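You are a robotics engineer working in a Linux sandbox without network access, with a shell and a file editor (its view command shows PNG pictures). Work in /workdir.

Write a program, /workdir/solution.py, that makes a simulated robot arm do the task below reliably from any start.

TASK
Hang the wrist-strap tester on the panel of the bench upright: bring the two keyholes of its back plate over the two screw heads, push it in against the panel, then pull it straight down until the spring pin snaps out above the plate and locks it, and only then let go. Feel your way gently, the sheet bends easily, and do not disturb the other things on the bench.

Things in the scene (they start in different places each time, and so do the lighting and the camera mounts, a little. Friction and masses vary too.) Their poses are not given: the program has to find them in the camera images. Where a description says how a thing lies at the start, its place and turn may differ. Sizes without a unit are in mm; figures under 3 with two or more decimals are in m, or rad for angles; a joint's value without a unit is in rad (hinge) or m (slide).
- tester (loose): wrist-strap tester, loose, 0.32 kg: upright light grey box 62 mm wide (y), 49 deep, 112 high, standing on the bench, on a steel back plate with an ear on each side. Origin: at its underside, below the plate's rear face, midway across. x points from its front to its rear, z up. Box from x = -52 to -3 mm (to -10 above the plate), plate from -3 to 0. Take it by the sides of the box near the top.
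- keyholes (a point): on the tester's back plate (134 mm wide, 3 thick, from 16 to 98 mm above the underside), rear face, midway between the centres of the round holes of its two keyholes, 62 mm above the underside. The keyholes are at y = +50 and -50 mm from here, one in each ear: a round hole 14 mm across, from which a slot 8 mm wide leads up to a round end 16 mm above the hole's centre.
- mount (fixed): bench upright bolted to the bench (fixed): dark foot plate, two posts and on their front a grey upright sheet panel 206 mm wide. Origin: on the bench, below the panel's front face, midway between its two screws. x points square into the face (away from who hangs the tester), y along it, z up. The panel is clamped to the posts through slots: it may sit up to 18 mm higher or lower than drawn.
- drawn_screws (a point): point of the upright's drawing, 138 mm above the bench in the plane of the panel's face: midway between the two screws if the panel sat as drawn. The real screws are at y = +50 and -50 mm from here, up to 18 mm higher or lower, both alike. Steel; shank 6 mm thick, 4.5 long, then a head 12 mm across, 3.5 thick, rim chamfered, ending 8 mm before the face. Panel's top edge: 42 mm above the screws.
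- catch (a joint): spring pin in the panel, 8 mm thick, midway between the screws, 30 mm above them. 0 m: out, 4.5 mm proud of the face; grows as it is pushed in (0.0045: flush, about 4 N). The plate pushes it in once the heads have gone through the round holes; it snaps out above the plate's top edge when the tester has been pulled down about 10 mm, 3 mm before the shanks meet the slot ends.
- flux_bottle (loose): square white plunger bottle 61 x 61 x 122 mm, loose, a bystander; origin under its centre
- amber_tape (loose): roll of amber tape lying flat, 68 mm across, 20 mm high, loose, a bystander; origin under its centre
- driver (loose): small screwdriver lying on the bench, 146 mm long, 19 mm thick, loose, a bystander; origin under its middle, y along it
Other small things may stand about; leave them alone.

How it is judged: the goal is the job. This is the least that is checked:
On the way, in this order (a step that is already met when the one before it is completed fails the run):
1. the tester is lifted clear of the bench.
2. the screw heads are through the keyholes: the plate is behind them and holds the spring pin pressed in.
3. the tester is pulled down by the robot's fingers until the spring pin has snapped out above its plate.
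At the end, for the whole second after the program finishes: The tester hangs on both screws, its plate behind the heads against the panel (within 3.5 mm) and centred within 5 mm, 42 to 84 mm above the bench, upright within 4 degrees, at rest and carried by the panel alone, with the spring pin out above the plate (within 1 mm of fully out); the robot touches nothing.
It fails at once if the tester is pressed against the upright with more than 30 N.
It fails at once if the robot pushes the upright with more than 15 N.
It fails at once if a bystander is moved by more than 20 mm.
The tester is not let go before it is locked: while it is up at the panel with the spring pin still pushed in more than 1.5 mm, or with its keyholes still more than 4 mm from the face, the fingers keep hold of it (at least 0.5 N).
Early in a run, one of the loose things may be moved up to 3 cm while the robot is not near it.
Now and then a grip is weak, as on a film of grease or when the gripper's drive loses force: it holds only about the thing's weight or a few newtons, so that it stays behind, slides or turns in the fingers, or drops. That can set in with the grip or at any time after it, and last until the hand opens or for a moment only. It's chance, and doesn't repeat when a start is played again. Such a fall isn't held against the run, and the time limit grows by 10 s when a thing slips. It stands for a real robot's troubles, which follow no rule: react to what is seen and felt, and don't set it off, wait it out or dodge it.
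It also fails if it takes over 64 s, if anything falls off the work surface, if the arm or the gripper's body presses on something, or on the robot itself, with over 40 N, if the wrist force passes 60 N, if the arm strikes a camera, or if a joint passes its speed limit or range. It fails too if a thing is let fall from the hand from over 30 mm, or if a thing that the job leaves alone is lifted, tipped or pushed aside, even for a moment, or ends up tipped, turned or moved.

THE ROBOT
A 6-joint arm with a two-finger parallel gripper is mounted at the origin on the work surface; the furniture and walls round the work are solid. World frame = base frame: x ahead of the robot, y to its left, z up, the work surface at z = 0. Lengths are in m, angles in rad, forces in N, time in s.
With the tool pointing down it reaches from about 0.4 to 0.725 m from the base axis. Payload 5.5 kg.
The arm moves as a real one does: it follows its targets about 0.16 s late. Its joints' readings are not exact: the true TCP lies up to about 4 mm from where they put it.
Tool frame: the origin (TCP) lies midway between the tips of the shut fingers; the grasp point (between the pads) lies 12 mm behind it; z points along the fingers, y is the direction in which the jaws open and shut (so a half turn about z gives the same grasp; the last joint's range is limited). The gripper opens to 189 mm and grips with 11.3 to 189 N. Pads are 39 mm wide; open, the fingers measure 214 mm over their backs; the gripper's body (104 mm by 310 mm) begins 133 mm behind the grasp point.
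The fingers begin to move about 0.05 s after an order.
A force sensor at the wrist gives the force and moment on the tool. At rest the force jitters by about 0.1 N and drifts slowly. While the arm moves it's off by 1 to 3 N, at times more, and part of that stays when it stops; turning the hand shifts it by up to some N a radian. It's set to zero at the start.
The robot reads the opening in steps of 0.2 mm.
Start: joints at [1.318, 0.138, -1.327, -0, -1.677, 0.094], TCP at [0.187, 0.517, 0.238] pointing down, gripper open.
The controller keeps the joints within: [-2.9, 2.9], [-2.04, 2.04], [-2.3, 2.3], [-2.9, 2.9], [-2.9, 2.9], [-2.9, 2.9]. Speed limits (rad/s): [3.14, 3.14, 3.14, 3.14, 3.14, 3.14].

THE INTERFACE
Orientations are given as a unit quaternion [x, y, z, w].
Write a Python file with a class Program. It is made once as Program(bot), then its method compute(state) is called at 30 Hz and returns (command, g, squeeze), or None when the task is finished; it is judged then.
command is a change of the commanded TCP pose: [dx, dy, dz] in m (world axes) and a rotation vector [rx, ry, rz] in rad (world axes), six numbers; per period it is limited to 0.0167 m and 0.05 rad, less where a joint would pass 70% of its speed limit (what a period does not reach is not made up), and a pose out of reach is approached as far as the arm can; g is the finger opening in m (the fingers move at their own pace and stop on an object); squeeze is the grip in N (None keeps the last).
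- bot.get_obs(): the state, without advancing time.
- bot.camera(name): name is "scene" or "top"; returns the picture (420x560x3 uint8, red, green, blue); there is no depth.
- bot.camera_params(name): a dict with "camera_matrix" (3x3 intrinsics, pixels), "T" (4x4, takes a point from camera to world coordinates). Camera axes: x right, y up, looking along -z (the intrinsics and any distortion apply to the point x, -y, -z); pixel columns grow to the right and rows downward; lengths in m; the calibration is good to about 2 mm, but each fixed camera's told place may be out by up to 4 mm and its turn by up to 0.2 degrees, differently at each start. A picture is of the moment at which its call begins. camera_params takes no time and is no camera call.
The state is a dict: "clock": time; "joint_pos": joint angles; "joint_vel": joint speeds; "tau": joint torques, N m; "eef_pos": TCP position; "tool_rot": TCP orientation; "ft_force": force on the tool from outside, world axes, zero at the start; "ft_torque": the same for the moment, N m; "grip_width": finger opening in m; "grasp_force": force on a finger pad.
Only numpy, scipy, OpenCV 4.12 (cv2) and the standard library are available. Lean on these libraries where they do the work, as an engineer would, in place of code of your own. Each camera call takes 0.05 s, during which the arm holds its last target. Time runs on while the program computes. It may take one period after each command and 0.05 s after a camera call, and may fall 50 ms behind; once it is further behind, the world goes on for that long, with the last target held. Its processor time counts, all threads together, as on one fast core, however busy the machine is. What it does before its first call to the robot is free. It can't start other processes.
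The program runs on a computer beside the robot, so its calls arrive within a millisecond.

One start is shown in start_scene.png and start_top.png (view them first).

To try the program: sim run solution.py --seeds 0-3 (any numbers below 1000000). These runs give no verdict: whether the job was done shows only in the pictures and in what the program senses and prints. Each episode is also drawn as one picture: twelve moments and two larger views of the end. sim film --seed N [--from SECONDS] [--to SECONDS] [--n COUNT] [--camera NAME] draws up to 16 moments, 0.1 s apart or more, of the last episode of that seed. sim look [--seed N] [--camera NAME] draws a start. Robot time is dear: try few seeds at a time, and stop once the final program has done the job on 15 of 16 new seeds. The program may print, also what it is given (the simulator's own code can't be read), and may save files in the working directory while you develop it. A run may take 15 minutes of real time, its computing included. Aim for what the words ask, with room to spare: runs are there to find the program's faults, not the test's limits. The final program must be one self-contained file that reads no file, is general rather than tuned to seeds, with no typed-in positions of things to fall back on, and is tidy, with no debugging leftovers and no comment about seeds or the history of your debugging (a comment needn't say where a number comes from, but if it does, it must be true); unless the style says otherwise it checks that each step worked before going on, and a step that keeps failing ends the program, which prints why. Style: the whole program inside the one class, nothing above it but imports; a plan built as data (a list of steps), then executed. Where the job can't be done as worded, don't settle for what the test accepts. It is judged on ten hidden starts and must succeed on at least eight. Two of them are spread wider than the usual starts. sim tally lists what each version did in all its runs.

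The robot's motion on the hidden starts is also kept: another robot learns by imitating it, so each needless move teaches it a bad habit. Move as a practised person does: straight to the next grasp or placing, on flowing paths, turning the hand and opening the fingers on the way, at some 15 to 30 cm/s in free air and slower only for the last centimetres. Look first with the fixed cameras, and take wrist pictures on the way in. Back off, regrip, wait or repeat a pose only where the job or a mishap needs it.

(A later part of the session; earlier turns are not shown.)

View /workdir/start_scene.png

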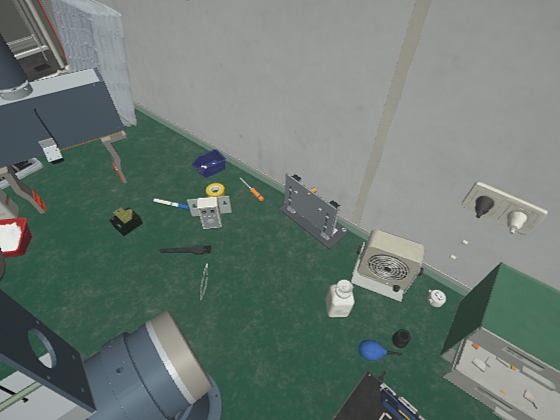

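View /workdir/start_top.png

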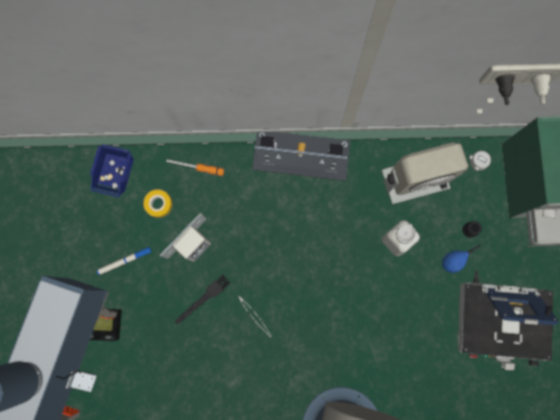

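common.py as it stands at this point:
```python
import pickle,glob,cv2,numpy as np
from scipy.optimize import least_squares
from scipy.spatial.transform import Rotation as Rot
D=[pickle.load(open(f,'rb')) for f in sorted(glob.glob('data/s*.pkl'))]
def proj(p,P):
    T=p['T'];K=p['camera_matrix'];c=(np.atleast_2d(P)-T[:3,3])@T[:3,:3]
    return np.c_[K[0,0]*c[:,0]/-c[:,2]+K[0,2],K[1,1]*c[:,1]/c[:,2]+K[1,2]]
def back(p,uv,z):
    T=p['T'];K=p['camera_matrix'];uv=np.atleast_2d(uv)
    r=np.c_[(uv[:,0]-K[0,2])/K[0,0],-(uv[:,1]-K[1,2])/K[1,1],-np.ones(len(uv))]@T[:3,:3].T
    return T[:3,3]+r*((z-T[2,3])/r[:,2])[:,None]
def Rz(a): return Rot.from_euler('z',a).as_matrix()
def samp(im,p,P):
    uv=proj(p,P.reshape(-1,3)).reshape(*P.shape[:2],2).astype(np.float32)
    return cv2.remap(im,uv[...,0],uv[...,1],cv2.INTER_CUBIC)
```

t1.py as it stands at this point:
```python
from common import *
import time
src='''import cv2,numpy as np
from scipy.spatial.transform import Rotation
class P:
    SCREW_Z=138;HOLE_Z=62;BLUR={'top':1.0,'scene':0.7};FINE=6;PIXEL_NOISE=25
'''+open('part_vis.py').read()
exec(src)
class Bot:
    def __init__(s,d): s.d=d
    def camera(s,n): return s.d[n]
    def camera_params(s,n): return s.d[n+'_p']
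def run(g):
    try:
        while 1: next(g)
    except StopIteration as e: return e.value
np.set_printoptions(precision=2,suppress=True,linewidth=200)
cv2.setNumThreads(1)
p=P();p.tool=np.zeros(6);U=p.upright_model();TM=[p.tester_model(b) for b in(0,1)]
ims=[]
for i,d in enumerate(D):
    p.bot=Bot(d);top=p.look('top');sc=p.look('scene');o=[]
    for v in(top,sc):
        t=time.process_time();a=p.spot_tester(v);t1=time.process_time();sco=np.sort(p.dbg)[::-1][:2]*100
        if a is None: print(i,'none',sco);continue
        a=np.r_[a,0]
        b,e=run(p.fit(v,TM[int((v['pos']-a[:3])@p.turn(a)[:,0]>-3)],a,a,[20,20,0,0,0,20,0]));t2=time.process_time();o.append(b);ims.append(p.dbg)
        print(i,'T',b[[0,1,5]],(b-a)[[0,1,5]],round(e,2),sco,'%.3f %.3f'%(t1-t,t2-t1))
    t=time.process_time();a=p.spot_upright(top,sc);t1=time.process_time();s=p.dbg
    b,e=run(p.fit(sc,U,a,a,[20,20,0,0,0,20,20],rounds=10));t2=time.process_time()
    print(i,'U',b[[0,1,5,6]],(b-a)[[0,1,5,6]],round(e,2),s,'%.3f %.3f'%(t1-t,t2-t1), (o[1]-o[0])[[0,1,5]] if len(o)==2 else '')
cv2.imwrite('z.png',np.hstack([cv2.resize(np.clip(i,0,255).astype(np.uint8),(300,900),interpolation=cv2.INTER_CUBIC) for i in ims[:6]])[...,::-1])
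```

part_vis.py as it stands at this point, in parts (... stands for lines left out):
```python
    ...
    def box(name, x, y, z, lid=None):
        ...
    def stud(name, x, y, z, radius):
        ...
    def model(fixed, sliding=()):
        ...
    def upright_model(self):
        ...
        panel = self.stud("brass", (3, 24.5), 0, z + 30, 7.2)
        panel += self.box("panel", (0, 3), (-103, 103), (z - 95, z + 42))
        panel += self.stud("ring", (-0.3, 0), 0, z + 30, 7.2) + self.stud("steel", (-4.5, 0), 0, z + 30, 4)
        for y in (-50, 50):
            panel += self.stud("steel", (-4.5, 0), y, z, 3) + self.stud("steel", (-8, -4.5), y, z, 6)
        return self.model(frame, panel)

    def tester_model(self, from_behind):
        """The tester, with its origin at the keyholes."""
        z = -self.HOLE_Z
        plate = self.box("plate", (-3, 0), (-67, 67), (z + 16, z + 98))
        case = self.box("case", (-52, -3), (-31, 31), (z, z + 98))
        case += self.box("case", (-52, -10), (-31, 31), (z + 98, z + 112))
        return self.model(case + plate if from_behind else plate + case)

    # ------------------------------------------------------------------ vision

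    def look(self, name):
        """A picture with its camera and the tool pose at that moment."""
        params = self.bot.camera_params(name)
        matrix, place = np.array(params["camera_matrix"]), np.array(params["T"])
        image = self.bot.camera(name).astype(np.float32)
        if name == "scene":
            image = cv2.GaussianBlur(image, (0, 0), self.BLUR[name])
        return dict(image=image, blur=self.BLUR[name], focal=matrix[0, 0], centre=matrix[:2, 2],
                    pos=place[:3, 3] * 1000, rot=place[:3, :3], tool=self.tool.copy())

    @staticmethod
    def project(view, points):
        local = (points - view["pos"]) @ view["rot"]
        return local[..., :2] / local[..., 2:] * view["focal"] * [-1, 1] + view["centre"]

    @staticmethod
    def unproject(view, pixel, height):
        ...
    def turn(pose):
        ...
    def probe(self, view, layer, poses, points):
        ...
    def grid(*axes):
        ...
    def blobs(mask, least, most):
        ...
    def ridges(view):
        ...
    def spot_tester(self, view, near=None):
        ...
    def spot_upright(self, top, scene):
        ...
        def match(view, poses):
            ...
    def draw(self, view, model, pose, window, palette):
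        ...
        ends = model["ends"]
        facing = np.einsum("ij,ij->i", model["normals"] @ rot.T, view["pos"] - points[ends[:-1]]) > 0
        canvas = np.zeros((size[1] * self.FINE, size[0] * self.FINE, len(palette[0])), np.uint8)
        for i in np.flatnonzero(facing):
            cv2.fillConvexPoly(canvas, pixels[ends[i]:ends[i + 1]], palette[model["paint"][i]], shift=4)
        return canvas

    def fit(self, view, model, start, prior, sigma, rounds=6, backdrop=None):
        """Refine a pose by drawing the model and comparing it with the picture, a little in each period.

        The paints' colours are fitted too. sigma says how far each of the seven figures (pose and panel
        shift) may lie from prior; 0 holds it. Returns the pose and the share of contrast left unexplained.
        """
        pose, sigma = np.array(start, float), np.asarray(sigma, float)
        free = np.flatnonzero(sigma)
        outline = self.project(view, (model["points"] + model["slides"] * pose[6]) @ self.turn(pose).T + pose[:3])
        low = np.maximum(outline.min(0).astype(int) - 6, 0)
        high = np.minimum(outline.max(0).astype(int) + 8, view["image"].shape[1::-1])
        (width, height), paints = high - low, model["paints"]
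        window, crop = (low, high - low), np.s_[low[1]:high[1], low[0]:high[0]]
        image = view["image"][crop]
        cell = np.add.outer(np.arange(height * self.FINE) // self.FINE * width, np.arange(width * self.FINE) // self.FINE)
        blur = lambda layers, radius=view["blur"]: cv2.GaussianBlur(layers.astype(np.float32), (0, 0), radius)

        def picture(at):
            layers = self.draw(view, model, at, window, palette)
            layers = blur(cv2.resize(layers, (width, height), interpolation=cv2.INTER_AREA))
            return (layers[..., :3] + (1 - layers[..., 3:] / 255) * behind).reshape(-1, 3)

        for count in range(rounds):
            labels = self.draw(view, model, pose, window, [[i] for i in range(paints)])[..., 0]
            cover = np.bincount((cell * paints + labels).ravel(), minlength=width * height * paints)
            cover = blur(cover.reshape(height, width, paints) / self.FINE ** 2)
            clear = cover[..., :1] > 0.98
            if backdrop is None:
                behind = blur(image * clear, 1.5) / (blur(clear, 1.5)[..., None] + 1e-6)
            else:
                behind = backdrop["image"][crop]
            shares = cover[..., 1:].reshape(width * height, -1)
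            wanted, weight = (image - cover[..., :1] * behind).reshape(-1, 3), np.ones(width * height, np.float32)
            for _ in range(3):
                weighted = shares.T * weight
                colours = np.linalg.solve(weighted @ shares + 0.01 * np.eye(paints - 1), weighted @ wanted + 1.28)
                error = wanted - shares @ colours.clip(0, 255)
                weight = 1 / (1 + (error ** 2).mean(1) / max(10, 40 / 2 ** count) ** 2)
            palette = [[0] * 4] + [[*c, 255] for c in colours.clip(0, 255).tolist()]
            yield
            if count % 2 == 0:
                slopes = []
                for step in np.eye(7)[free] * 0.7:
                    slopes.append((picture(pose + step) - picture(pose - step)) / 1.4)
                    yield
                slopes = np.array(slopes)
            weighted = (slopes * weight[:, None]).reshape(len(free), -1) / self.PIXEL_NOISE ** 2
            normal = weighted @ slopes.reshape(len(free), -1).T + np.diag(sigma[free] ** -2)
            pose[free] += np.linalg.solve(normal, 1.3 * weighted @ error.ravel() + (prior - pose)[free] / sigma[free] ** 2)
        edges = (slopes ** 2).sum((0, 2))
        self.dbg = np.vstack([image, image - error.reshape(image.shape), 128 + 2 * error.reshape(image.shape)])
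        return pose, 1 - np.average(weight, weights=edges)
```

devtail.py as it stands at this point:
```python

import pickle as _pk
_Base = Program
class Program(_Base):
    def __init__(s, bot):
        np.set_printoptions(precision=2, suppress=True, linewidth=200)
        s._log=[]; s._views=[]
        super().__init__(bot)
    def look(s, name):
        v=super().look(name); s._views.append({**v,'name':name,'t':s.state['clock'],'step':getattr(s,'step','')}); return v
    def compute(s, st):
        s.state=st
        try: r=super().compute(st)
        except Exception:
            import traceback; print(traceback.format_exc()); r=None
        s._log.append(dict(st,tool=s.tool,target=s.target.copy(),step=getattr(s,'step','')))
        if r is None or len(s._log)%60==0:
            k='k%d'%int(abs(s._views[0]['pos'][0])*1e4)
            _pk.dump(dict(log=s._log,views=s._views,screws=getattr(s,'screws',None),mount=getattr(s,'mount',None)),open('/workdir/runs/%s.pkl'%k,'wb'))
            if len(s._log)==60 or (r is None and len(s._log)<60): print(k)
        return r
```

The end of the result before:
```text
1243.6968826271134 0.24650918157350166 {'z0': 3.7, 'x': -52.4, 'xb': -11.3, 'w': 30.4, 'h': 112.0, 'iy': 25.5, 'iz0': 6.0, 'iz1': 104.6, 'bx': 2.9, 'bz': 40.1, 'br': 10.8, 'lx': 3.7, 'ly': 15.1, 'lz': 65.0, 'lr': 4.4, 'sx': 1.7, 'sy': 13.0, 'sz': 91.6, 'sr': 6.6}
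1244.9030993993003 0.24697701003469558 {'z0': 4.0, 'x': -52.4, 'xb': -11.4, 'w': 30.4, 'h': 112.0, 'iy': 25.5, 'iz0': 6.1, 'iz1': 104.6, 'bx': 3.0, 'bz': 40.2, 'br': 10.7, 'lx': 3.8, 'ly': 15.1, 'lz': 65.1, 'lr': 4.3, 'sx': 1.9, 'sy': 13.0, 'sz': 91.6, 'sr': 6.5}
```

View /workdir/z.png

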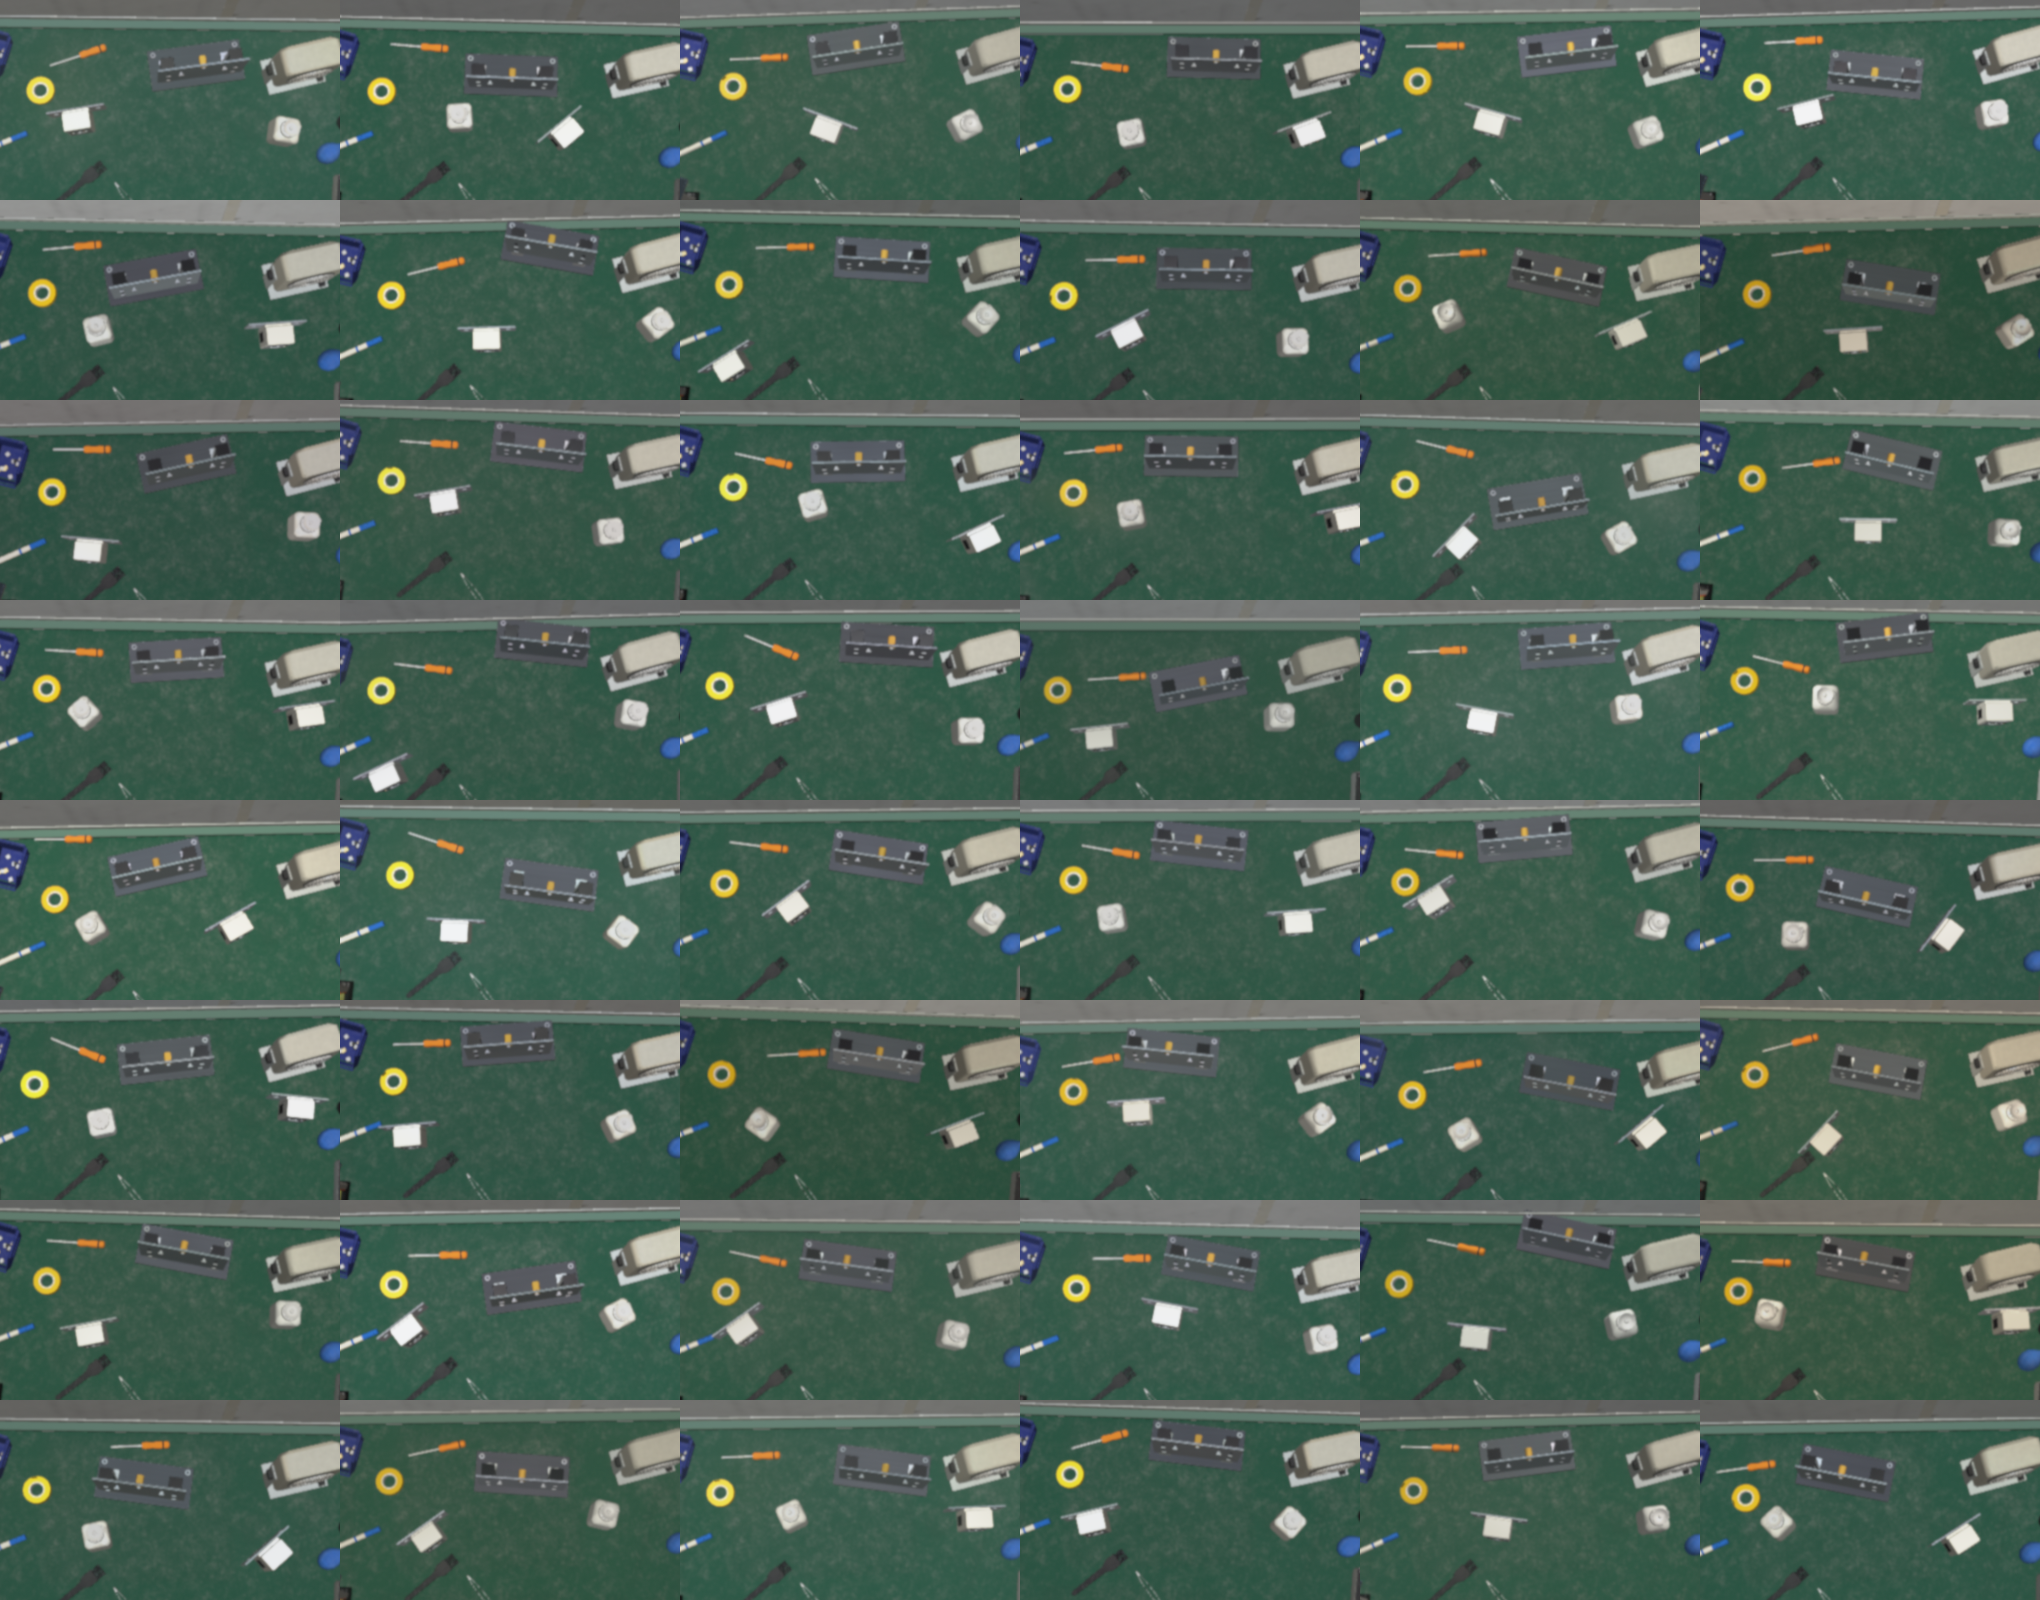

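```bash
cd /workdir; cat > part_main.py <<'E'
import cv2
import numpy as np
from scipy.spatial.transform import Rotation


class Program:
    """Hangs the wrist-strap tester on the bench upright.

    Tester and upright are located by fitting drawn models to the pictures. The held tester is lined up with
    the screws in the scene camera alone, so that the camera's and the arm's errors cancel; pushing in and
    pulling down are led by the wrist force. Units are mm, degrees, N and s. A pose is x, y, z, roll, pitch,
    yaw; the hand's is level when it points down. The tester's pose is that of its keyholes.
    """

    PERIOD = 1 / 30
    SCREW_Z = 138                       # screws above the bench, as drawn
    HOLE_Z = 62                         # keyholes above the tester's underside
    HEAD = 8                            # screw heads end this far before the panel
    TRAVEL = 13                         # from the round holes to the slot ends
    GRASP = np.array([-33.0, 0, 23])    # fingertips from the keyholes: clear of ears and screw heads
    SQUEEZE = 70
    STANDOFF = 22                       # the carry ends this far before the panel
    CARRY_Z = 40                        # underside's height that clears the flat things on the bench
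    PRESS = 8                           # force that holds the plate on the panel against the spring pin
    WRIST = 477                         # from the fingertips up to the wrist's pitch joint
    BLUR = {"top": 1.0, "scene": 0.7}   # pixels
    FINE = 6                            # oversampling of the drawn models
    PIXEL_NOISE = 25

    def __init__(self, bot):
        cv2.setNumThreads(1)
        self.bot = bot
        self.plan = [
            ("survey", self.survey),
            ("reach", self.reach),
            ("grip", self.grip),
            ("carry", self.carry),
            ("line up", self.line_up),
            ("push in", self.push_in),
            ("pull down", self.pull_down),
            ("let go", self.let_go),
        ]
        # fault: (remedy, step to go on with, how often it may happen)
        self.faults = {
            "tester or upright not seen": (self.settle, "survey", 4),
            "fingers came down on something": (self.start_over, "reach", 3),
            "tester not gripped": (self.start_over, "reach", 3),
            "tester slipped": (self.put_back, "reach", 3),
            "keyholes missed the screws": (self.back_off, "line up", 9),
            "tester did not slide down": (self.unhook, "line up", 3),
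            "tester not hanging after release": (None, None, 0),
        }
        self.upright_shape = self.upright_model()
        self.tester_shapes = [self.tester_model(from_behind) for from_behind in (False, True)]
        self.sent = self.base = None
        self.strokes, self.time, self.clock = [], 0.0, None
        self.opening = 189
        self.script = self.execute()

    def execute(self):
        """Run the plan. A step yields once a period and returns a fault, or None if it worked."""
        names, counts, index = [name for name, _ in self.plan], dict.fromkeys(self.faults, 0), 0
        while index < len(self.plan):
            self.step, action = self.plan[index]
            fault = yield from action()
            index += 1
            while fault:
                remedy, resume, allowed = self.faults.get(fault, (None, None, 0))
                counts[fault] = counts.get(fault, 0) + 1
                if counts[fault] > allowed:
                    print(f"Giving up at {self.clock:.1f} s in step '{self.step}': {fault}.")
                    return
                print(f"{self.clock:.1f} s, step '{self.step}': {fault}; going back to '{resume}'.")
                index = names.index(resume)
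                fault = yield from remedy()
        print(f"The tester hangs locked after {self.clock:.1f} s.")

    def compute(self, state):
        hand = Rotation.from_quat(state["tool_rot"]) * Rotation.from_quat([1, 0, 0, 0])
        self.tool = np.r_[np.array(state["eef_pos"]) * 1000, hand.as_euler("xyz", degrees=True)]
        self.wrench = np.array([state["ft_force"], state["ft_torque"]])
        self.width = state["grip_width"] * 1000
        if self.sent is None:
            self.sent, self.base, self.clock = self.tool.copy(), self.tool.copy(), state["clock"]
        if next(self.script, "done") == "done":
            return None
        # Strokes keep their pace through a camera call, but do not make up for a longer pause.
        now = self.bot.get_obs()["clock"]
        self.time += np.clip(now - self.clock, self.PERIOD, 0.085)
        self.clock = now
        change = self.target(self.time) - self.sent
        change /= max(1, np.linalg.norm(change[:3]) / 16, np.linalg.norm(change[3:]) / 2.7)
        spin = Rotation.from_matrix(self.turn(self.sent + change) @ self.turn(self.sent).T).as_rotvec()
        self.sent = self.sent + change
        return np.r_[change[:3] / 1000, spin], self.opening / 1000, self.SQUEEZE

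    # ------------------------------------------------------------------- steps

    def survey(self):
        """Find the tester and the upright with both fixed cameras."""
        self.top, self.scene = self.look("top"), self.look("scene")
        self.rough_upright = self.spot_upright(self.top, self.scene)
        by_scene = self.at_once(self.find_tester(self.scene))
        by_top = self.at_once(self.find_tester(self.top, near=by_scene))
        if self.rough_upright is None or (by_scene is None and by_top is None):
            return "tester or upright not seen"
        # Poses are kept as the scene camera sees them; the arm aims midway between the two cameras.
        self.tester = self.first_seen = by_top if by_scene is None else by_scene
        self.to_arm = np.zeros(6) if by_top is None else (by_top - self.tester) / 2
        self.screws = None
        yield from ()

    def reach(self):
        """Swing over the tester and come down round it, watching in case it is moved."""
        self.opening = 112
        self.head_for_grasp()
        if self.screws is None:
            yield from self.measure_upright()
            if self.screws is None:
                self.halt()
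                return "tester or upright not seen"
        for height in (228, 160):
            while self.tool[2] > height and self.remaining() > 0:
                yield
            if self.tool[2] < height - 25:
                continue
            pose = self.at_once(self.track_tester(self.look("scene")))
            if pose is not None and (np.abs(pose - self.tester) > 2.5).any():
                change = self.shifted(pose, self.GRASP) - self.shifted(self.tester, self.GRASP)
                self.tester = pose
                if self.tool[2] > 200:
                    self.stroke(change, 0.5)
                else:
                    self.halt()
                    self.head_for_grasp()
            yield
        tare = self.wrench[0, 2]
        while self.remaining() > -0.15:
            if self.wrench[0, 2] - tare > 10:
                self.halt(self.tool + [0, 0, 10, 0, 0, 0])
                return "fingers came down on something"
            yield

    def grip(self):
        """Close on the sides of the box."""
        self.opening = 45
        widths = []
        while len(widths) < 30 and (len(widths) < 7 or widths[-4] - widths[-1] > 0.3):
            widths.append(self.width)
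            yield
        if not self.holding():
            return "tester not gripped"
        self.lift_from = self.tool[2]
        self.in_hand = self.relative(self.shifted(self.tool, -self.GRASP) - self.to_arm * [1, 1, 0, 0, 0, 0])
        self.in_hand[2:] = -self.GRASP[2], 0, 0, 0
        self.in_hand[2] = self.HOLE_Z - self.tool[2]
        self.misses = 0

    def carry(self):
        """Lift the tester and bring it before the screws, low and clear of the things on the bench."""
        end = self.hand_for([-self.STANDOFF, 0, 0])
        rise = np.array([0, 0, self.CARRY_Z, 0, 0, 0])
        self.stroke(rise, 0.55)
        strokes = self.clear_path(self.goal(), end)
        for change, seconds, delay, bow in strokes:
            self.stroke(change, seconds, delay + 0.4, bow)
        for remaining in (0.45, -0.15):
            while self.remaining() > remaining:
                if not self.holding():
                    return "tester slipped"
                yield
            if not self.at_once(self.measure_in_hand(self.look("scene"))):
                return "tester slipped"
            if remaining > 0:
                self.stroke(self.hand_for([-self.STANDOFF, 0, 0]) - self.goal(), remaining)
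                yield

    def line_up(self):
        """Bring the round holes just before the screw heads. After repeated misses, search round about."""
        tried = max(0, self.misses - 1)
        self.aim = np.sqrt(tried) * 1.3 * np.array([0, np.sin(2.4 * (tried - 1)), -np.cos(2.4 * (tried - 1))])
        self.stroke(self.hand_for(self.aim - [self.HEAD + 4, 0, 0]) - self.goal(), 0.5)
        while self.remaining() > -0.2 or (self.remaining() > -1.2 and np.abs(self.offset() - self.aim)[1:].max() > 0.45):
            yield
        self.tare = self.wrench.copy()
        if not self.holding():
            return "tester slipped"

    def push_in(self):
        """Push the holes over the heads until the plate lies on the panel, giving way to side forces."""
        pressed, started = 0.0, self.time
        while True:
            force, twist = self.load()
            depth, push = self.offset()[0], -force[0]
            if depth > 3.5 or not self.holding():
                return "tester slipped"
            pressed = pressed + self.PERIOD if push > 0.8 * self.PRESS else 0.0
            guided = np.hypot(*force[1:]) > 1.5
            if depth > -3 and pressed > 0.15:
                return None
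            if pressed > (1.5 if guided else 0.4) or self.time - started > 7:
                return "keyholes missed the screws"
            give = self.beyond(force[1:], 1.0).clip(-2, 2) * (push > 2)
            self.creep([8 * (1 - push / self.PRESS), *give], yaw=twist)
            yield

    def pull_down(self):
        """Slide down, pressing lightly, until the screws carry the tester; then see that it is right down."""
        start, started = self.tool[2], self.time
        # Here the elbow reverses and sticks for longer than the wrist, which would press the plate in hard.
        self.stroke(self.along([0, 0, -3.5], swing=-2.0), 0.3)
        goal, stalled = self.TRAVEL, 0.0
        while self.time - started < 8 and self.holding():
            force, twist = self.load()
            travel = start - self.tool[2]
            stalled = stalled + self.PERIOD if force[2] > 5.5 else 0.0
            if stalled > 1.5:
                break
            if (stalled > 0.05 and travel > goal - 2.5) or travel > goal + 3:
                pose = self.at_once(self.measure_at_panel(self.look("scene"), 0))
                if pose is None:
                    return "tester slipped"
                short = pose[2] - self.screws[2] + self.TRAVEL
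                print('   down', travel, force, 'short', short)
                if short < 2.0:
                    return None
                if travel + short > 2.5 * self.TRAVEL:
                    return "tester slipped"
                goal = travel + max(short, 3)
            speed = (11 if travel < goal - 5 else 5) * min(1, (8 - force[2]) / 4)
            press = self.PRESS + (4 if stalled > 0.1 else 0)
            self.creep([0, 0, -max(speed, -3)], swing=0.6 * (press + force[0]), yaw=twist)
            yield
        return "tester did not slide down" if self.holding() else "tester slipped"

    def let_go(self):
        """Ease off, open, withdraw upwards and see that the tester has stayed on the screws."""
        self.stroke(self.tool - self.goal(), 0.15)
        yield from self.settle(0.1)
        self.opening = 84
        yield from self.until(lambda: self.width > 70, 1.0)
        self.stroke(self.along([-20, 0, 65]), 0.7)
        yield from self.settle(0.15)
        hanging = self.shifted(self.screws, [-0.5, 0, -self.TRAVEL])
        pose, match = self.at_once(self.fit_tester(self.look("scene"), hanging, [0, 5, 5, 0, 0, 0], self.scene))
        print('   final', pose - hanging, match)
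        if match < 0.6 or np.abs(pose - hanging)[1:3].max() > 3:
            return "tester not hanging after release"

    # ---------------------------------------------------------------- remedies

    def back_off(self):
        """The plate rests on the heads, which tells its depth: measure it anew and ease off them."""
        self.misses += 1
        pose = self.at_once(self.measure_at_panel(self.look("scene"), self.HEAD))
        print('   miss', self.offset(), self.load())
        if pose is None or np.abs(pose - self.screws)[1:3].max() > 12:
            return "tester slipped"
        self.in_hand = self.relative(pose)
        print('   now', self.offset())
        self.stroke(self.along([-5, 0, 0]), 0.25)
        yield from self.settle(0.05)

    def unhook(self):
        """Go back up to the round holes and out of them."""
        self.misses += 1
        yield from self.leave_screws()

    def leave_screws(self):
        if self.step == "pull down":
            self.halt(self.tool)
            self.stroke(self.along([0, 0, max(0, self.entry_z - self.tool[2])]), 0.6)
            yield from self.settle(0.5)
        self.stroke(self.along([min(0, -self.STANDOFF - self.offset()[0]), 0, 0]), 0.7)
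        yield from self.settle(0.1)

    def put_back(self):
        """Stand a tester that has shifted in the fingers where it was taken from, for a fresh grip."""
        self.halt()
        if self.holding():
            yield from self.leave_screws()
            above = self.shifted(self.tester, self.GRASP) + self.to_arm + [0, 0, self.CARRY_Z, 0, 0, 0]
            for change, seconds, delay, bow in self.clear_path(above, self.goal()):
                self.stroke(-change, seconds, delay, -bow)
            yield from self.until(lambda: self.remaining() < -0.2 or not self.holding(), 6)
            self.halt()
            tare = self.wrench[0, 2]
            while self.holding() and self.wrench[0, 2] - tare < 5 and self.tool[2] > self.lift_from - 2:
                self.creep([0, 0, -20])
                yield
            self.halt(self.tool)
        return (yield from self.start_over())

    def start_over(self):
        """Open, rise and find the tester again."""
        self.opening = 112
        yield from self.until(lambda: self.width > 85, 1.0)
        self.stroke([0, 0, max(0, 215 - self.goal()[2]), 0, 0, 0], 0.8)
        yield from self.settle(0.15)
        view = self.look("scene")
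        pose = self.at_once(self.find_tester(view))
        if pose is None:
            return "tester no longer seen standing on the bench"
        self.tester = pose

    # ------------------------------------------------------------------ motion

    @staticmethod
    def progress(stroke, time):
        """How far a stroke has moved the hand at a time: it starts and ends softly, and may bow out."""
        change, seconds, start, bow = stroke
        share = (1 - np.cos(np.pi * np.clip((time - start) / seconds, 0, 1))) / 2
        return np.multiply.outer(share, change) + np.multiply.outer(4 * share * (1 - share), bow)

    def stroke(self, change, seconds, delay=0.0, bow=np.zeros(6)):
        """Add a stroke. Strokes that overlap in time blend into one flowing path."""
        self.strokes.append((np.asarray(change, float), seconds, self.time + delay, bow))

    def target(self, time):
        return self.base + sum(self.progress(stroke, time) for stroke in self.strokes)

    def goal(self):
        return self.target(np.inf)

    def remaining(self):
        """Time until the last stroke ends; negative afterwards."""
        return max(start + seconds for _, seconds, start, _ in self.strokes) - self.time

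    def halt(self, pose=None):
        self.base, self.strokes = np.array(self.sent if pose is None else pose), []
        self.stroke(np.zeros(6), self.PERIOD)

    def along(self, shift, swing=0.0, yaw=0.0):
        """A change of pose in the upright's axes. swing moves the fingertips inwards by the wrist alone."""
        return np.r_[self.turn(self.screws) @ np.add(shift, [swing, 0, 0]), 0, -np.degrees(swing / self.WRIST), yaw]

    def creep(self, speed, swing=0.0, yaw=0.0):
        self.base = self.base + self.along(speed, swing, yaw) * self.PERIOD

    def until(self, condition, limit):
        end = self.time + limit
        while self.time < end and not condition():
            yield

    def settle(self, seconds=0.3):
        """Wait until the strokes have ended and then a little more, for the arm to follow."""
        yield from self.until(lambda: False, max(0, self.remaining() if self.strokes else 0) + seconds)

    def head_for_grasp(self):
        """Go round the base to above the tester, turning the hand on the way, and blend into the descent."""
        start, grasp = self.goal(), self.shifted(self.tester, self.GRASP) + self.to_arm
        grasp[5] = (grasp[5] + 140) % 360 - 140
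        change = grasp - start
        seconds = max(np.hypot(*change[:2]) / 220, abs(change[5]) / 50, 0.4 + min(0.6, np.hypot(*change[:2]) / 150))
        middle = (start[:2] + grasp[:2]) / 2
        bow = middle * ((np.hypot(*start[:2]) + np.hypot(*grasp[:2])) / 2 / np.hypot(*middle) - 1)
        self.stroke(change * [1, 1, 0, 1, 1, 1], seconds, bow=np.r_[bow, 0, 0, 0, 0])
        last = min(-change[2], 45)
        first, fast = -change[2] - last, 0.3 + (-change[2] - last) / 200
        delay = max(0, seconds - 0.55 * fast) if first > 50 else seconds
        self.stroke([0, 0, -first, 0, 0, 0], fast, delay)
        self.stroke([0, 0, -last, 0, 0, 0], 0.85, delay + fast - 0.4 if first > 50 else delay)

    def clear_path(self, start, end):
        """Strokes from start to a pose before the panel: the most direct way that keeps the tester clear.

        A place is taken to be free if either camera saw bare bench through it.
        """
        change = end - start
        change[5] = (change[5] + 180) % 360 - 180
        inward = self.along([change[:3] @ self.turn(self.screws)[:, 0], 0, 0])
        up = change * [0, 0, 1, 0, 0, 0]
        seconds = max(0.35 + np.hypot(*change[:2]) / 210, abs(change[5]) / 45, 0.9)
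        outline = np.r_[self.grid([0], np.linspace(-67, 67, 7), [-46, 0, 36]), self.grid([-52], [-31, 0, 31], [-60, 0, 50])]
        none, options = np.zeros(6), []
        for late in (0, 0.15, 0.3, 0.45):
            for detour in (0, 15, 30, 50):
                strokes = [(change - inward - up, seconds, 0, self.along([-detour, 0, 0])),
                           (inward, seconds * (1 - late), seconds * late, none), (up, seconds * 0.6, seconds * 0.35, none)]
                hands = start + sum(self.progress(stroke, np.linspace(0, seconds, 25)) for stroke in strokes)
                room = np.max([self.probe(view, view["room"], hands, outline + self.in_hand[:3])
                               for view in (self.top, self.scene)], axis=0).min(1)
                options.append((np.mean(np.clip(25 - room, 0, None) ** 2) + 15 * late + 0.4 * detour, strokes, (late, detour, room.min())))
        print('   path', [round(float(o[0])) for o in options], min(options, key=lambda option: option[0])[2])
        return min(options, key=lambda option: option[0])[1]

    # ---------------------------------------------------- the tester in the hand

    @staticmethod
    def beyond(value, band):
        return value - np.clip(value, -band, band)

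    def shifted(self, pose, offset):
        return pose + np.r_[self.turn(pose) @ offset, 0, 0, 0]

    def holding(self):
        return 57 < self.width < 67

    def relative(self, pose):
        """A pose of the tester as seen from the hand."""
        return np.r_[(pose - self.tool)[:3] @ self.turn(self.tool), (pose - self.tool)[3:]]

    def held(self):
        return self.shifted(self.tool, self.in_hand[:3]) + np.r_[0, 0, 0, self.in_hand[3:]]

    def offset(self):
        """Where the keyholes are from the screws, in the upright's axes."""
        return (self.held() - self.screws)[:3] @ self.turn(self.screws)

    def hand_for(self, offset):
        """The hand's pose that holds the tester square to the panel with its keyholes at an offset."""
        return self.shifted(self.shifted(self.screws, offset) - np.r_[0, 0, 0, self.in_hand[3:]], -self.in_hand[:3])

    def load(self):
        """Contact force in the upright's axes, and the turning rate that brings the plate flat on the panel."""
        force, moment = (self.wrench - self.tare) @ self.turn(self.screws)
        twist = self.beyond(moment[2] + force[1] * self.GRASP[0] / 1000, 0.1)
        return force, np.clip(5 * twist, -0.8, 0.8) * (self.offset()[0] > -3)

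    # --------------------------------------------------------------- measuring

    @staticmethod
    def at_once(job):
        """Run a piece of vision work to its end, instead of spreading it over periods."""
        try:
            while True:
                next(job)
        except StopIteration as end:
            return end.value

    def measure_upright(self):
        """Fit the upright and map the free room in the survey pictures, while the arm is under way."""
        sigma = [20, 20, 0, 0, 0, 20, 20]
        pose, match = yield from self.fit(self.scene, self.upright_shape, self.rough_upright, sigma, rounds=10)
        sigma[6] = 0
        by_top, _ = yield from self.fit(self.top, self.upright_shape, np.r_[self.rough_upright[:6], pose[6]], sigma, rounds=6)
        print('   upright', pose, match, by_top - pose, _, 'tester', self.tester, self.to_arm * 2)
        if match > 0.5 and abs(pose[6]) < 30:
            self.screws = np.r_[pose[:2], self.SCREW_Z + pose[6], pose[3:6]]
        for view in (self.top, self.scene):
            red, green, blue = cv2.split(view["image"])
            bench = ((green > 1.15 * red) & (green > 1.05 * blue)).astype(np.uint8)
            self.blank(bench, view, self.first_seen, (-58, 6), (-73, 73), (-62, 54), 1)
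            bench = cv2.morphologyEx(bench, cv2.MORPH_CLOSE, np.ones((3, 3), np.uint8))
            scale = np.linalg.norm(view["pos"] - pose[:3]) / view["focal"]
            view["room"] = cv2.distanceTransform(bench, cv2.DIST_L2, 3) * np.float32(scale)
            yield

    def fit_tester(self, view, start, sigma, backdrop=None, rounds=6):
        from_behind = (view["pos"] - start[:3]) @ self.turn(start)[:, 0] > -3
        pose, match = yield from self.fit(view, self.tester_shapes[int(from_behind)], np.r_[start, 0], [*sigma, 0], rounds, backdrop)
        return pose[:6], match

    def find_tester(self, view, near=None):
        """Pose of the tester standing on the bench, or None."""
        rough = self.spot_tester(view, near)
        if rough is None:
            return None
        pose, match = yield from self.fit_tester(view, rough, [20, 20, 0, 0, 0, 20])
        print('   find', pose, match)
        return pose if match > 0.7 else None

    def track_tester(self, view):
        pose, match = yield from self.fit_tester(view, self.tester, [20, 20, 0, 0, 0, 20], rounds=4)
        print('   track', pose - self.tester, match, self.tool[2])
        if match > 0.8 and (np.abs(pose - self.tester) < 2.5).all():
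            return pose
        return (yield from self.find_tester(view, near=self.tester))

    def measure_in_hand(self, view):
        """Update where the tester sits in the hand. False if it has slid or turned there."""
        expected = self.held()
        pose, match = yield from self.fit_tester(view, expected, [8, 8, 0, 0.2, 3, 0.5], self.scene, rounds=8)
        print('   in hand', pose - expected, match, self.offset())
        if match < 0.7 or np.linalg.norm((pose - expected)[:3]) > 12 or abs(pose[4] - expected[4]) > 2:
            return False
        pose[3:5] = expected[3:5]
        pose[5] = self.tool[5]
        pose, _ = yield from self.fit_tester(view, pose, [8, 8, 0, 0, 0, 0.4], self.scene, rounds=4)
        self.in_hand = self.relative(pose)
        print('      ', pose - expected, self.in_hand)
        return True

    def measure_at_panel(self, view, gap):
        """Pose of the tester when touch says that its plate is gap before the panel, or None if it is askew."""
        expected = self.shifted(self.held(), [-gap - self.offset()[0], 0, 0])
        pose, match = yield from self.fit_tester(view, expected, [0, 8, 8, 0.3, 2, 0], self.scene, rounds=8)
        print('   at panel', pose - expected, match, self.offset())
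        return pose if match > 0.7 and abs(pose[4]) < 3 else None

E
python3 - <<'E'
s=open('part_vis.py').read()
a=s.index('    def tester_model');b=s.index('    # ------------------------------------------------------------------ vision')
s=s[:a]+'''    def tester_model(self, from_behind):
        """The tester, with its origin at the keyholes. The case and its controls are measured from pictures."""
        z, front = -self.HOLE_Z, -52.4
        plate = self.box("plate", (-3, 0), (-67, 67), (z + 16, z + 98))
        for y in (-50, 50):
            *wall, (mouth, outward, _) = self.stud("hole", (-3, 0), y, 0, 7)
            slot = self.box("slot", (-3, 0), (y - 4, y + 4), (0, 14.5))[0][0]
            plate += [(mouth, outward, "keyhole"), (slot, outward, "keyhole")]
            plate += [(corners, -normal, "plate 21" if normal[2] < -0.7 else "hole wall")
                      for corners, normal, _ in wall if normal[2] < 0.1 and not from_behind]
        case = self.box("case", (front, -3), (-30.4, 30.4), (z + 4, z + 98))
        case += self.box("case", (front, -11.4), (-30.4, 30.4), (z + 98, z + 112), lid="lid")
        case += self.box("inset", (front, 0), (-25.5, 25.5), (z + 6, z + 104.6))[:1]
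        case += self.stud("button", (front - 3, front), 0, z + 40.2, 10.7)
        for y in (-15, 0, 15):
            case += self.stud("lamp", (front - 3.8, front), y, z + 65, 4.3)
        for y in (-13, 13):
            case += self.stud("socket", (front - 1.9, front), y, z + 91.6, 6.5)
        return self.model(case + plate if from_behind else plate + case)

'''+s[b:]
s=s.replace('''        """A picture with its camera and the tool pose at that moment."""''','''        """A picture with its camera, and a mask of what the hand leaves in view."""''')
s=s.replace('''        return dict(image=image, blur=self.BLUR[name], focal=matrix[0, 0], centre=matrix[:2, 2],
                    pos=place[:3, 3] * 1000, rot=place[:3, :3], tool=self.tool.copy())
''','''        view = dict(image=image, blur=self.BLUR[name], focal=matrix[0, 0], centre=matrix[:2, 2],
                    pos=place[:3, 3] * 1000, rot=place[:3, :3], open=np.ones(image.shape[:2], np.float32))
        across = (view["pos"] - self.tool[:3]) @ self.turn(self.tool)[:, 1]
        parts = [((-56, 56), (-160, 160), (140, 260)), ((-105, -50), (-24, 24), (105, 170))]
        parts += [((-24, 24), side * (self.width / 2 + np.array([-5, 24])), (-5, 145))
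                  for side in (-1, 1) if side * across > 0]
        for part in parts:
            self.blank(view["open"], view, self.tool, *part, 0)
        return view

    def blank(self, layer, view, pose, x, y, z, value):
        """Fill the outline of a box in an image layer."""
        corners = self.project(view, self.grid(x, y, z) @ self.turn(pose).T + pose[:3])
        cv2.fillConvexPoly(layer, cv2.convexHull(np.rint(corners).astype(np.int32)), value)
''')
a=s.index('    def fit(self')
s=s[:a]+'''    def fit(self, view, model, start, sigma, rounds, backdrop=None):
        """Refine a pose by drawing the model and comparing it with the picture, one round in each period.

        sigma says how far the pose may lie from start, in the model's own axes, and how far the panel may
        slide; 0 holds a figure. The paints' colours are fitted too. backdrop is a view without the model.
        Returns the pose and the share of the contrast with the surroundings that the model explains.
        """
        pose, sigma = np.array(start, float), np.asarray(sigma, float)
        axes = np.eye(7)
        axes[:3, :3] = self.turn(pose).T
        axes, sigma = axes[sigma > 0], sigma[sigma > 0]
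        outline = self.project(view, (model["points"] + model["slides"] * pose[6]) @ self.turn(pose).T + pose[:3])
        low = np.maximum(outline.min(0).astype(int) - 6, 0)
        high = np.minimum(outline.max(0).astype(int) + 8, view["image"].shape[1::-1])
        if (high - low).min() < 10:
            return pose, 0.0
        (width, height), paints = high - low, model["paints"]
        window, crop = (low, high - low), np.s_[low[1]:high[1], low[0]:high[0]]
        image, in_view = view["image"][crop], view["open"][crop]
        known = 0 if backdrop is None else backdrop["image"][crop]
        cell = np.add.outer(np.arange(height * self.FINE) // self.FINE * width, np.arange(width * self.FINE) // self.FINE)

        def blur(layers, radius=view["blur"]):
            return cv2.GaussianBlur(layers.astype(np.float32), (0, 0), radius)

        def picture(at):
            layers = self.draw(view, model, at, window, palette)
            layers = blur(cv2.resize(layers, (width, height), interpolation=cv2.INTER_AREA))
            return (layers[..., :3] + (1 - layers[..., 3:] / 255) * behind).reshape(-1, 3)

        for count in range(rounds):
            labels = self.draw(view, model, pose, window, [[i] for i in range(paints)])[..., 0]
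            cover = np.bincount((cell * paints + labels).ravel(), minlength=width * height * paints)
            cover = blur(cover.reshape(height, width, paints) / self.FINE ** 2)
            clear = (cover[..., 0] > 0.98) * in_view
            behind = known + blur((image - known) * clear[..., None], 1.5) / (blur(clear, 1.5)[..., None] + 1e-6)
            shares, wanted = cover[..., 1:].reshape(width * height, -1), (image - cover[..., :1] * behind).reshape(-1, 3)
            weight = in_view.ravel()
            for _ in range(3):
                weighted = shares.T * weight
                colours = np.linalg.solve(weighted @ shares + 0.01 * np.eye(paints - 1), weighted @ wanted + 0.01 * 128)
                error = wanted - shares @ colours.clip(0, 255)
                weight = in_view.ravel() / (1 + (error ** 2).mean(1) / max(10, 40 / 2 ** count) ** 2)
            palette = [[0] * 4] + [[*colour, 255] for colour in colours.clip(0, 255).tolist()]
            if count % 2 == 0:
                slopes = np.array([(picture(pose + 0.7 * axis) - picture(pose - 0.7 * axis)) / 1.4 for axis in axes])
            weighted = (slopes * weight[:, None]).reshape(len(axes), -1) / self.PIXEL_NOISE ** 2
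            normal = weighted @ slopes.reshape(len(axes), -1).T + np.diag(sigma ** -2)
            pose += np.linalg.solve(normal, 1.3 * weighted @ error.ravel() + axes @ (start - pose) / sigma ** 2) @ axes
            yield
        body = ((1 - cover[..., 0]) * in_view).ravel()
        colours = image.reshape(-1, 3)
        spread = colours - body @ colours / (body.sum() + 1e-6)
        self.dbg = np.vstack([image * (0.6 + 0.4 * in_view[..., None]), image - error.reshape(image.shape), 128 + 2 * error.reshape(image.shape) * in_view[..., None]])
        return pose, 1 - body @ (error ** 2).sum(1) / (body @ (spread ** 2).sum(1) + 1e-6)
'''
open('part_vis.py','w').write(s)
s=open('part_main.py').read()
s=s.replace("start, started = self.tool[2], self.time\n","self.entry_z, started = self.tool[2], self.time\n").replace("travel = start - self.tool[2]","travel = self.entry_z - self.tool[2]")
open('part_main.py','w').write(s)
s=open('devtail.py').read()
s=s.replace("{**v,'name'","{**v,'image':v['image'].astype(np.float16),'open':v['open']>0,'tool':s.tool.copy(),'width':s.width,'held':s.held() if hasattr(s,'in_hand') else None,'name'").replace("s.target.copy()","s.sent.copy(),off=s.offset() if hasattr(s,'in_hand') else None").replace("len(s._log)%60==0","len(s._log)==60").replace("    def compute(s, st):","""    def fit(s,*a,**k):
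        r=yield from super().fit(*a,**k); s._fits.append((s.state['clock'],s.dbg,r)); return r
    def compute(s, st):""").replace("s._log=[];","s._log=[]; s._fits=[];").replace("log=s._log,","log=s._log,fits=s._fits,")
open('devtail.py','w').write(s)
E
cat > off.py <<'E'
from common import *
import time
cv2.setNumThreads(1);np.set_printoptions(precision=2,suppress=True,linewidth=200)
exec(open('part_main.py').read()+open('part_vis.py').read())
class Bot:
    def __init__(s,d): s.d=d
    def camera(s,n): return s.d[n]
    def camera_params(s,n): return s.d[n+'_p']
    def get_obs(s): return s.d['st']
if __name__=='__main__':
  for i,d in enumerate(D):
    print(i);p=Program(Bot(d));ts=[]
    for k in range(22):
        t=time.process_time();p.compute(d['st']);ts.append(time.process_time()-t)
    p.in_hand=np.r_[-p.GRASP,0,0,0]
    t=time.process_time();p.clear_path(p.shifted(p.tester,p.GRASP+[0,0,40]),p.hand_for([-22,0,0]));ts.append(time.process_time()-t)
    if i<2:print((np.array(ts)*1000).round())
E
OPENBLAS_NUM_THREADS=1 python3 off.py
```

```text
0
   find [480.56 241.61  62.     0.     0.    -0.95] 0.9958734045989908
   find [484.42 241.74  62.     0.     0.    -0.83] 0.9916445924383526
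   upright [616.44 124.38   0.     0.     0.     8.8  -13.56] 0.8163187333247354 [3.45 0.21 0.   0.   0.   0.11 0.  ] 0.7857742538330936 tester [480.56 241.61  62.     0.     0.    -0.95] [3.86 0.13 0.   0.   0.   0.12]
   path [213, 180, 159, 148, 186, 163, 152, 142, 158, 148, 140, 135, 132, 127, 126, 126] (0.45, 50, np.float32(0.0))
[268.  10.  19.   9.  19.   9.  15.   6.  12.   6.  12.   7.  12.   7.  12.   7.   3.   2.   0.   0.   0.   0.   5.]
1
   find [467.46 -56.51  62.     0.     0.    31.78] 0.9948624650776949
   find [463.53 -51.57  62.     0.     0.    31.79] 0.9817119972371948
   upright [570.84 105.71   0.     0.     0.    -4.17  -8.3 ] 0.8342798441915554 [-4.4   4.18  0.    0.    0.   -0.11  0.  ] 0.8437340574785415 tester [467.46 -56.51  62.     0.     0.    31.78] [-3.93  4.94  0.    0.    0.    0.01]
   path [285, 238, 202, 174, 261, 217, 189, 167, 227, 194, 175, 160, 184, 165, 155, 147] (0.45, 50, np.float32(0.0))
[205.   8.  14.   7.  14.   7.  14.   7.  14.   7.  11.   6.  10.   6.  10.   6.   3.   2.   0.   0.   0.   0.   5.]
2
   find [468.99 245.69  62.     0.     0.   -13.51] 0.9917432797791459
   find [475.44 244.5   62.     0.     0.   -13.23] 0.991376145069167
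   upright [597.76 138.7    0.     0.     0.    -1.7   -0.68] 0.7705413198185325 [ 6.33 -2.18  0.    0.    0.   -0.12  0.  ] 0.8196956661051242 tester [468.99 245.69  62.     0.     0.   -13.51] [ 6.45 -1.19  0.    0.    0.    0.28]
   path [196, 170, 154, 142, 172, 154, 145, 137, 147, 138, 133, 132, 121, 120, 120, 119] (0.45, 50, np.float32(0.0))
3
   find [422.88 -92.47  62.     0.     0.     7.95] 0.9966574718459466
   find [423.21 -95.88  62.     0.     0.     7.72] 0.9812834112272734
   upright [550.89 126.98   0.     0.     0.    -1.61  16.16] 0.7320912459454947 [-0.25 -3.14  0.    0.    0.   -0.04  0.  ] 0.7981241784153057 tester [422.88 -92.47  62.     0.     0.     7.95] [ 0.33 -3.41  0.    0.    0.   -0.23]
   path [204, 176, 159, 148, 181, 161, 151, 142, 155, 146, 139, 135, 129, 125, 126, 126] (0.45, 15, np.float32(0.0))
4
   find [435.72 -57.79  62.     0.     0.    62.55] 0.9665141233630997
   find [435.13 -53.33  62.     0.     0.    62.36] 0.9898886337554147
   upright [614.01  91.34   0.     0.     0.    10.93  -5.44] 0.8370614276018704 [-0.61  3.41  0.    0.    0.   -0.28  0.  ] 0.7028734966242267 tester [435.72 -57.79  62.     0.     0.    62.55] [-0.59  4.46  0.    0.    0.   -0.19]
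   path [197, 175, 160, 150, 167, 153, 147, 139, 139, 132, 129, 130, 112, 111, 112, 114] (0.45, 15, np.float32(0.0))
5
   find [ 440.93 -130.49   62.      0.      0.      6.86] 0.9942157268713036
   find [ 440.66 -130.17   62.      0.      0.      6.26] 0.9836582520978397
   upright [587.83 119.21   0.     0.     0.    -1.36  -8.08] 0.7709745508007657 [ 0.42 -0.97  0.    0.    0.   -0.2   0.  ] 0.7849835466016866 tester [ 440.93 -130.49   62.      0.      0.      6.86] [-0.27  0.33  0.    0.    0.   -0.6 ]
   path [199, 175, 159, 150, 175, 159, 151, 143, 150, 144, 137, 134, 123, 122, 124, 124] (0.45, 15, np.float32(0.0))
6
   find [462.13 182.12  62.     0.     0.     7.34] 0.9967871069811762
   find [458.59 177.48  62.     0.     0.     7.31] 0.9962276637041073
   upright [562.19  31.76   0.     0.     0.   -12.12 -14.59] 0.6280659942212401 [-4.95 -5.18  0.    0.    0.   -0.1   0.  ] 0.7200708962494063 tester [462.13 182.12  62.     0.     0.     7.34] [-3.54 -4.64  0.    0.    0.   -0.03]
   path [235, 197, 173, 158, 200, 176, 161, 152, 168, 154, 148, 141, 137, 131, 130, 132] (0.45, 30, np.float32(0.0))
7
   find [428.35 -12.67  62.     0.     0.    15.06] 0.9956499333777742
   find [428.57 -12.37  62.     0.     0.    15.26] 0.9865264514467749
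   upright [591.45  51.11   0.     0.     0.    -6.25 -12.54] 0.763776262416093 [-0.55  0.29  0.    0.    0.    0.27  0.  ] 0.7534781660974513 tester [428.35 -12.67  62.     0.     0.    15.06] [0.22 0.3  0.   0.   0.   0.2 ]
   path [199, 172, 156, 146, 170, 154, 147, 139, 144, 137, 132, 132, 117, 119, 119, 119] (0.45, 0, np.float32(0.0))
8
   find [470.21 314.16  62.     0.     0.    27.31] 0.9921643627079968
   find [467.16 315.59  62.     0.     0.    27.24] 0.9950111592780013
   upright [592.06  40.57   0.     0.     0.    -8.04 -12.99] 0.7277673534855083 [-2.98  0.75  0.    0.    0.    0.04  0.  ] 0.721328667924755 tester [470.21 314.16  62.     0.     0.    27.31] [-3.05  1.43  0.    0.    0.   -0.07]
   path [239, 201, 178, 162, 199, 176, 163, 155, 163, 152, 148, 142, 131, 127, 127, 132] (0.45, 15, np.float32(0.0))
9
   find [468.88 -98.5   62.     0.     0.    22.8 ] 0.9930237799676099
   find [474.94 -99.94  62.     0.     0.    22.6 ] 0.9830954827023273
   upright [582.28 139.81   0.     0.     0.   -12.34   9.24] 0.6436401965421532 [ 5.62 -1.53  0.    0.    0.   -0.18  0.  ] 0.7226542241199925 tester [468.88 -98.5   62.     0.     0.    22.8 ] [ 6.06 -1.44  0.    0.    0.   -0.21]
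   path [305, 254, 212, 181, 287, 242, 207, 177, 271, 227, 197, 172, 249, 207, 183, 165] (0.45, 50, np.float32(0.0))
10
   find [503.69  -7.15  62.     0.     0.    42.74] 0.9789386257967013
   find [502.16  -7.96  62.     0.     0.    43.05] 0.9807413781237714
   upright [616.44  96.76   0.     0.     0.    -8.83  -2.03] 0.7213473261122119 [-3.14 -1.42  0.    0.    0.   -0.17  0.  ] 0.869317232064384 tester [503.69  -7.15  62.     0.     0.    42.74] [-1.53 -0.81  0.    0.    0.    0.31]
   path [376, 315, 262, 204, 346, 293, 235, 194, 302, 248, 208, 183, 245, 199, 180, 166] (0.45, 50, np.float32(0.0))
11
   find [448.29 220.88  62.     0.     0.   -10.36] 0.9919062835445229
   find [447.74 221.71  62.     0.     0.   -10.19] 0.994975474724904
   upright [593.39  60.92   0.     0.     0.     4.33 -10.6 ] 0.8079354011324107 [-0.91  0.54  0.    0.    0.   -0.18  0.  ] 0.7677783655003487 tester [448.29 220.88  62.     0.     0.   -10.36] [-0.55  0.83  0.    0.    0.    0.18]
   path [222, 189, 169, 155, 194, 172, 157, 148, 162, 150, 144, 138, 132, 127, 128, 131] (0.45, 15, np.float32(0.0))
12
   find [474.48 -80.3   62.     0.     0.     3.8 ] 0.9944760352474336
   find [475.83 -75.66  62.     0.     0.     3.64] 0.9856249116981884
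   upright [611.06   9.31   0.     0.     0.    -9.9   14.  ] 0.6695372834024953 [ 0.73  3.27  0.    0.    0.   -0.16  0.  ] 0.793807884962927 tester [474.48 -80.3   62.     0.     0.     3.8 ] [ 1.35  4.63  0.    0.    0.   -0.16]
   path [358, 250, 195, 175, 255, 198, 181, 166, 192, 175, 164, 157, 156, 149, 148, 144] (0.45, 50, np.float32(0.0))
13
   find [440.06 -57.01  62.     0.     0.     8.47] 0.9946050477416211
   find [447.39 -54.78  62.     0.     0.     8.48] 0.9890620171260771
   upright [620.67  49.79   0.     0.     0.   -10.62   9.23] 0.6590517994403111 [5.93 1.84 0.   0.   0.   0.17 0.  ] 0.756740875388636 tester [440.06 -57.01  62.     0.     0.     8.47] [7.32 2.23 0.   0.   0.   0.01]
   path [196, 173, 159, 151, 171, 157, 150, 143, 145, 140, 135, 133, 119, 120, 122, 123] (0.45, 0, np.float32(0.0))
14
   find [512.58 -22.52  62.     0.     0.    53.61] 0.9590373152683498
   find [511.51 -21.6   62.     0.     0.    53.95] 0.9671379635595437
   upright [553.43 118.85   0.     0.     0.     3.72   9.8 ] 0.4820688234345346 [-3.74 -0.63  0.    0.    0.    0.12  0.  ] 0.7752410414774928 tester [512.58 -22.52  62.     0.     0.    53.61] [-1.07  0.92  0.    0.    0.    0.34]
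0.0 s, step 'reach': tester or upright not seen; going back to 'survey'.
Traceback (most recent call last):
  File "/workdir/off.py", line 16, in <module>
    t=time.process_time();p.clear_path(p.shifted(p.tester,p.GRASP+[0,0,40]),p.hand_for([-22,0,0]));ts.append(time.process_time()-t)
                                                                            ~~~~~~~~~~^^^^^^^^^^^
  File "<string>", line 412, in hand_for
  File "<string>", line 394, in shifted
  File "<string>", line 597, in turn
TypeError: 'NoneType' object is not subscriptable
```

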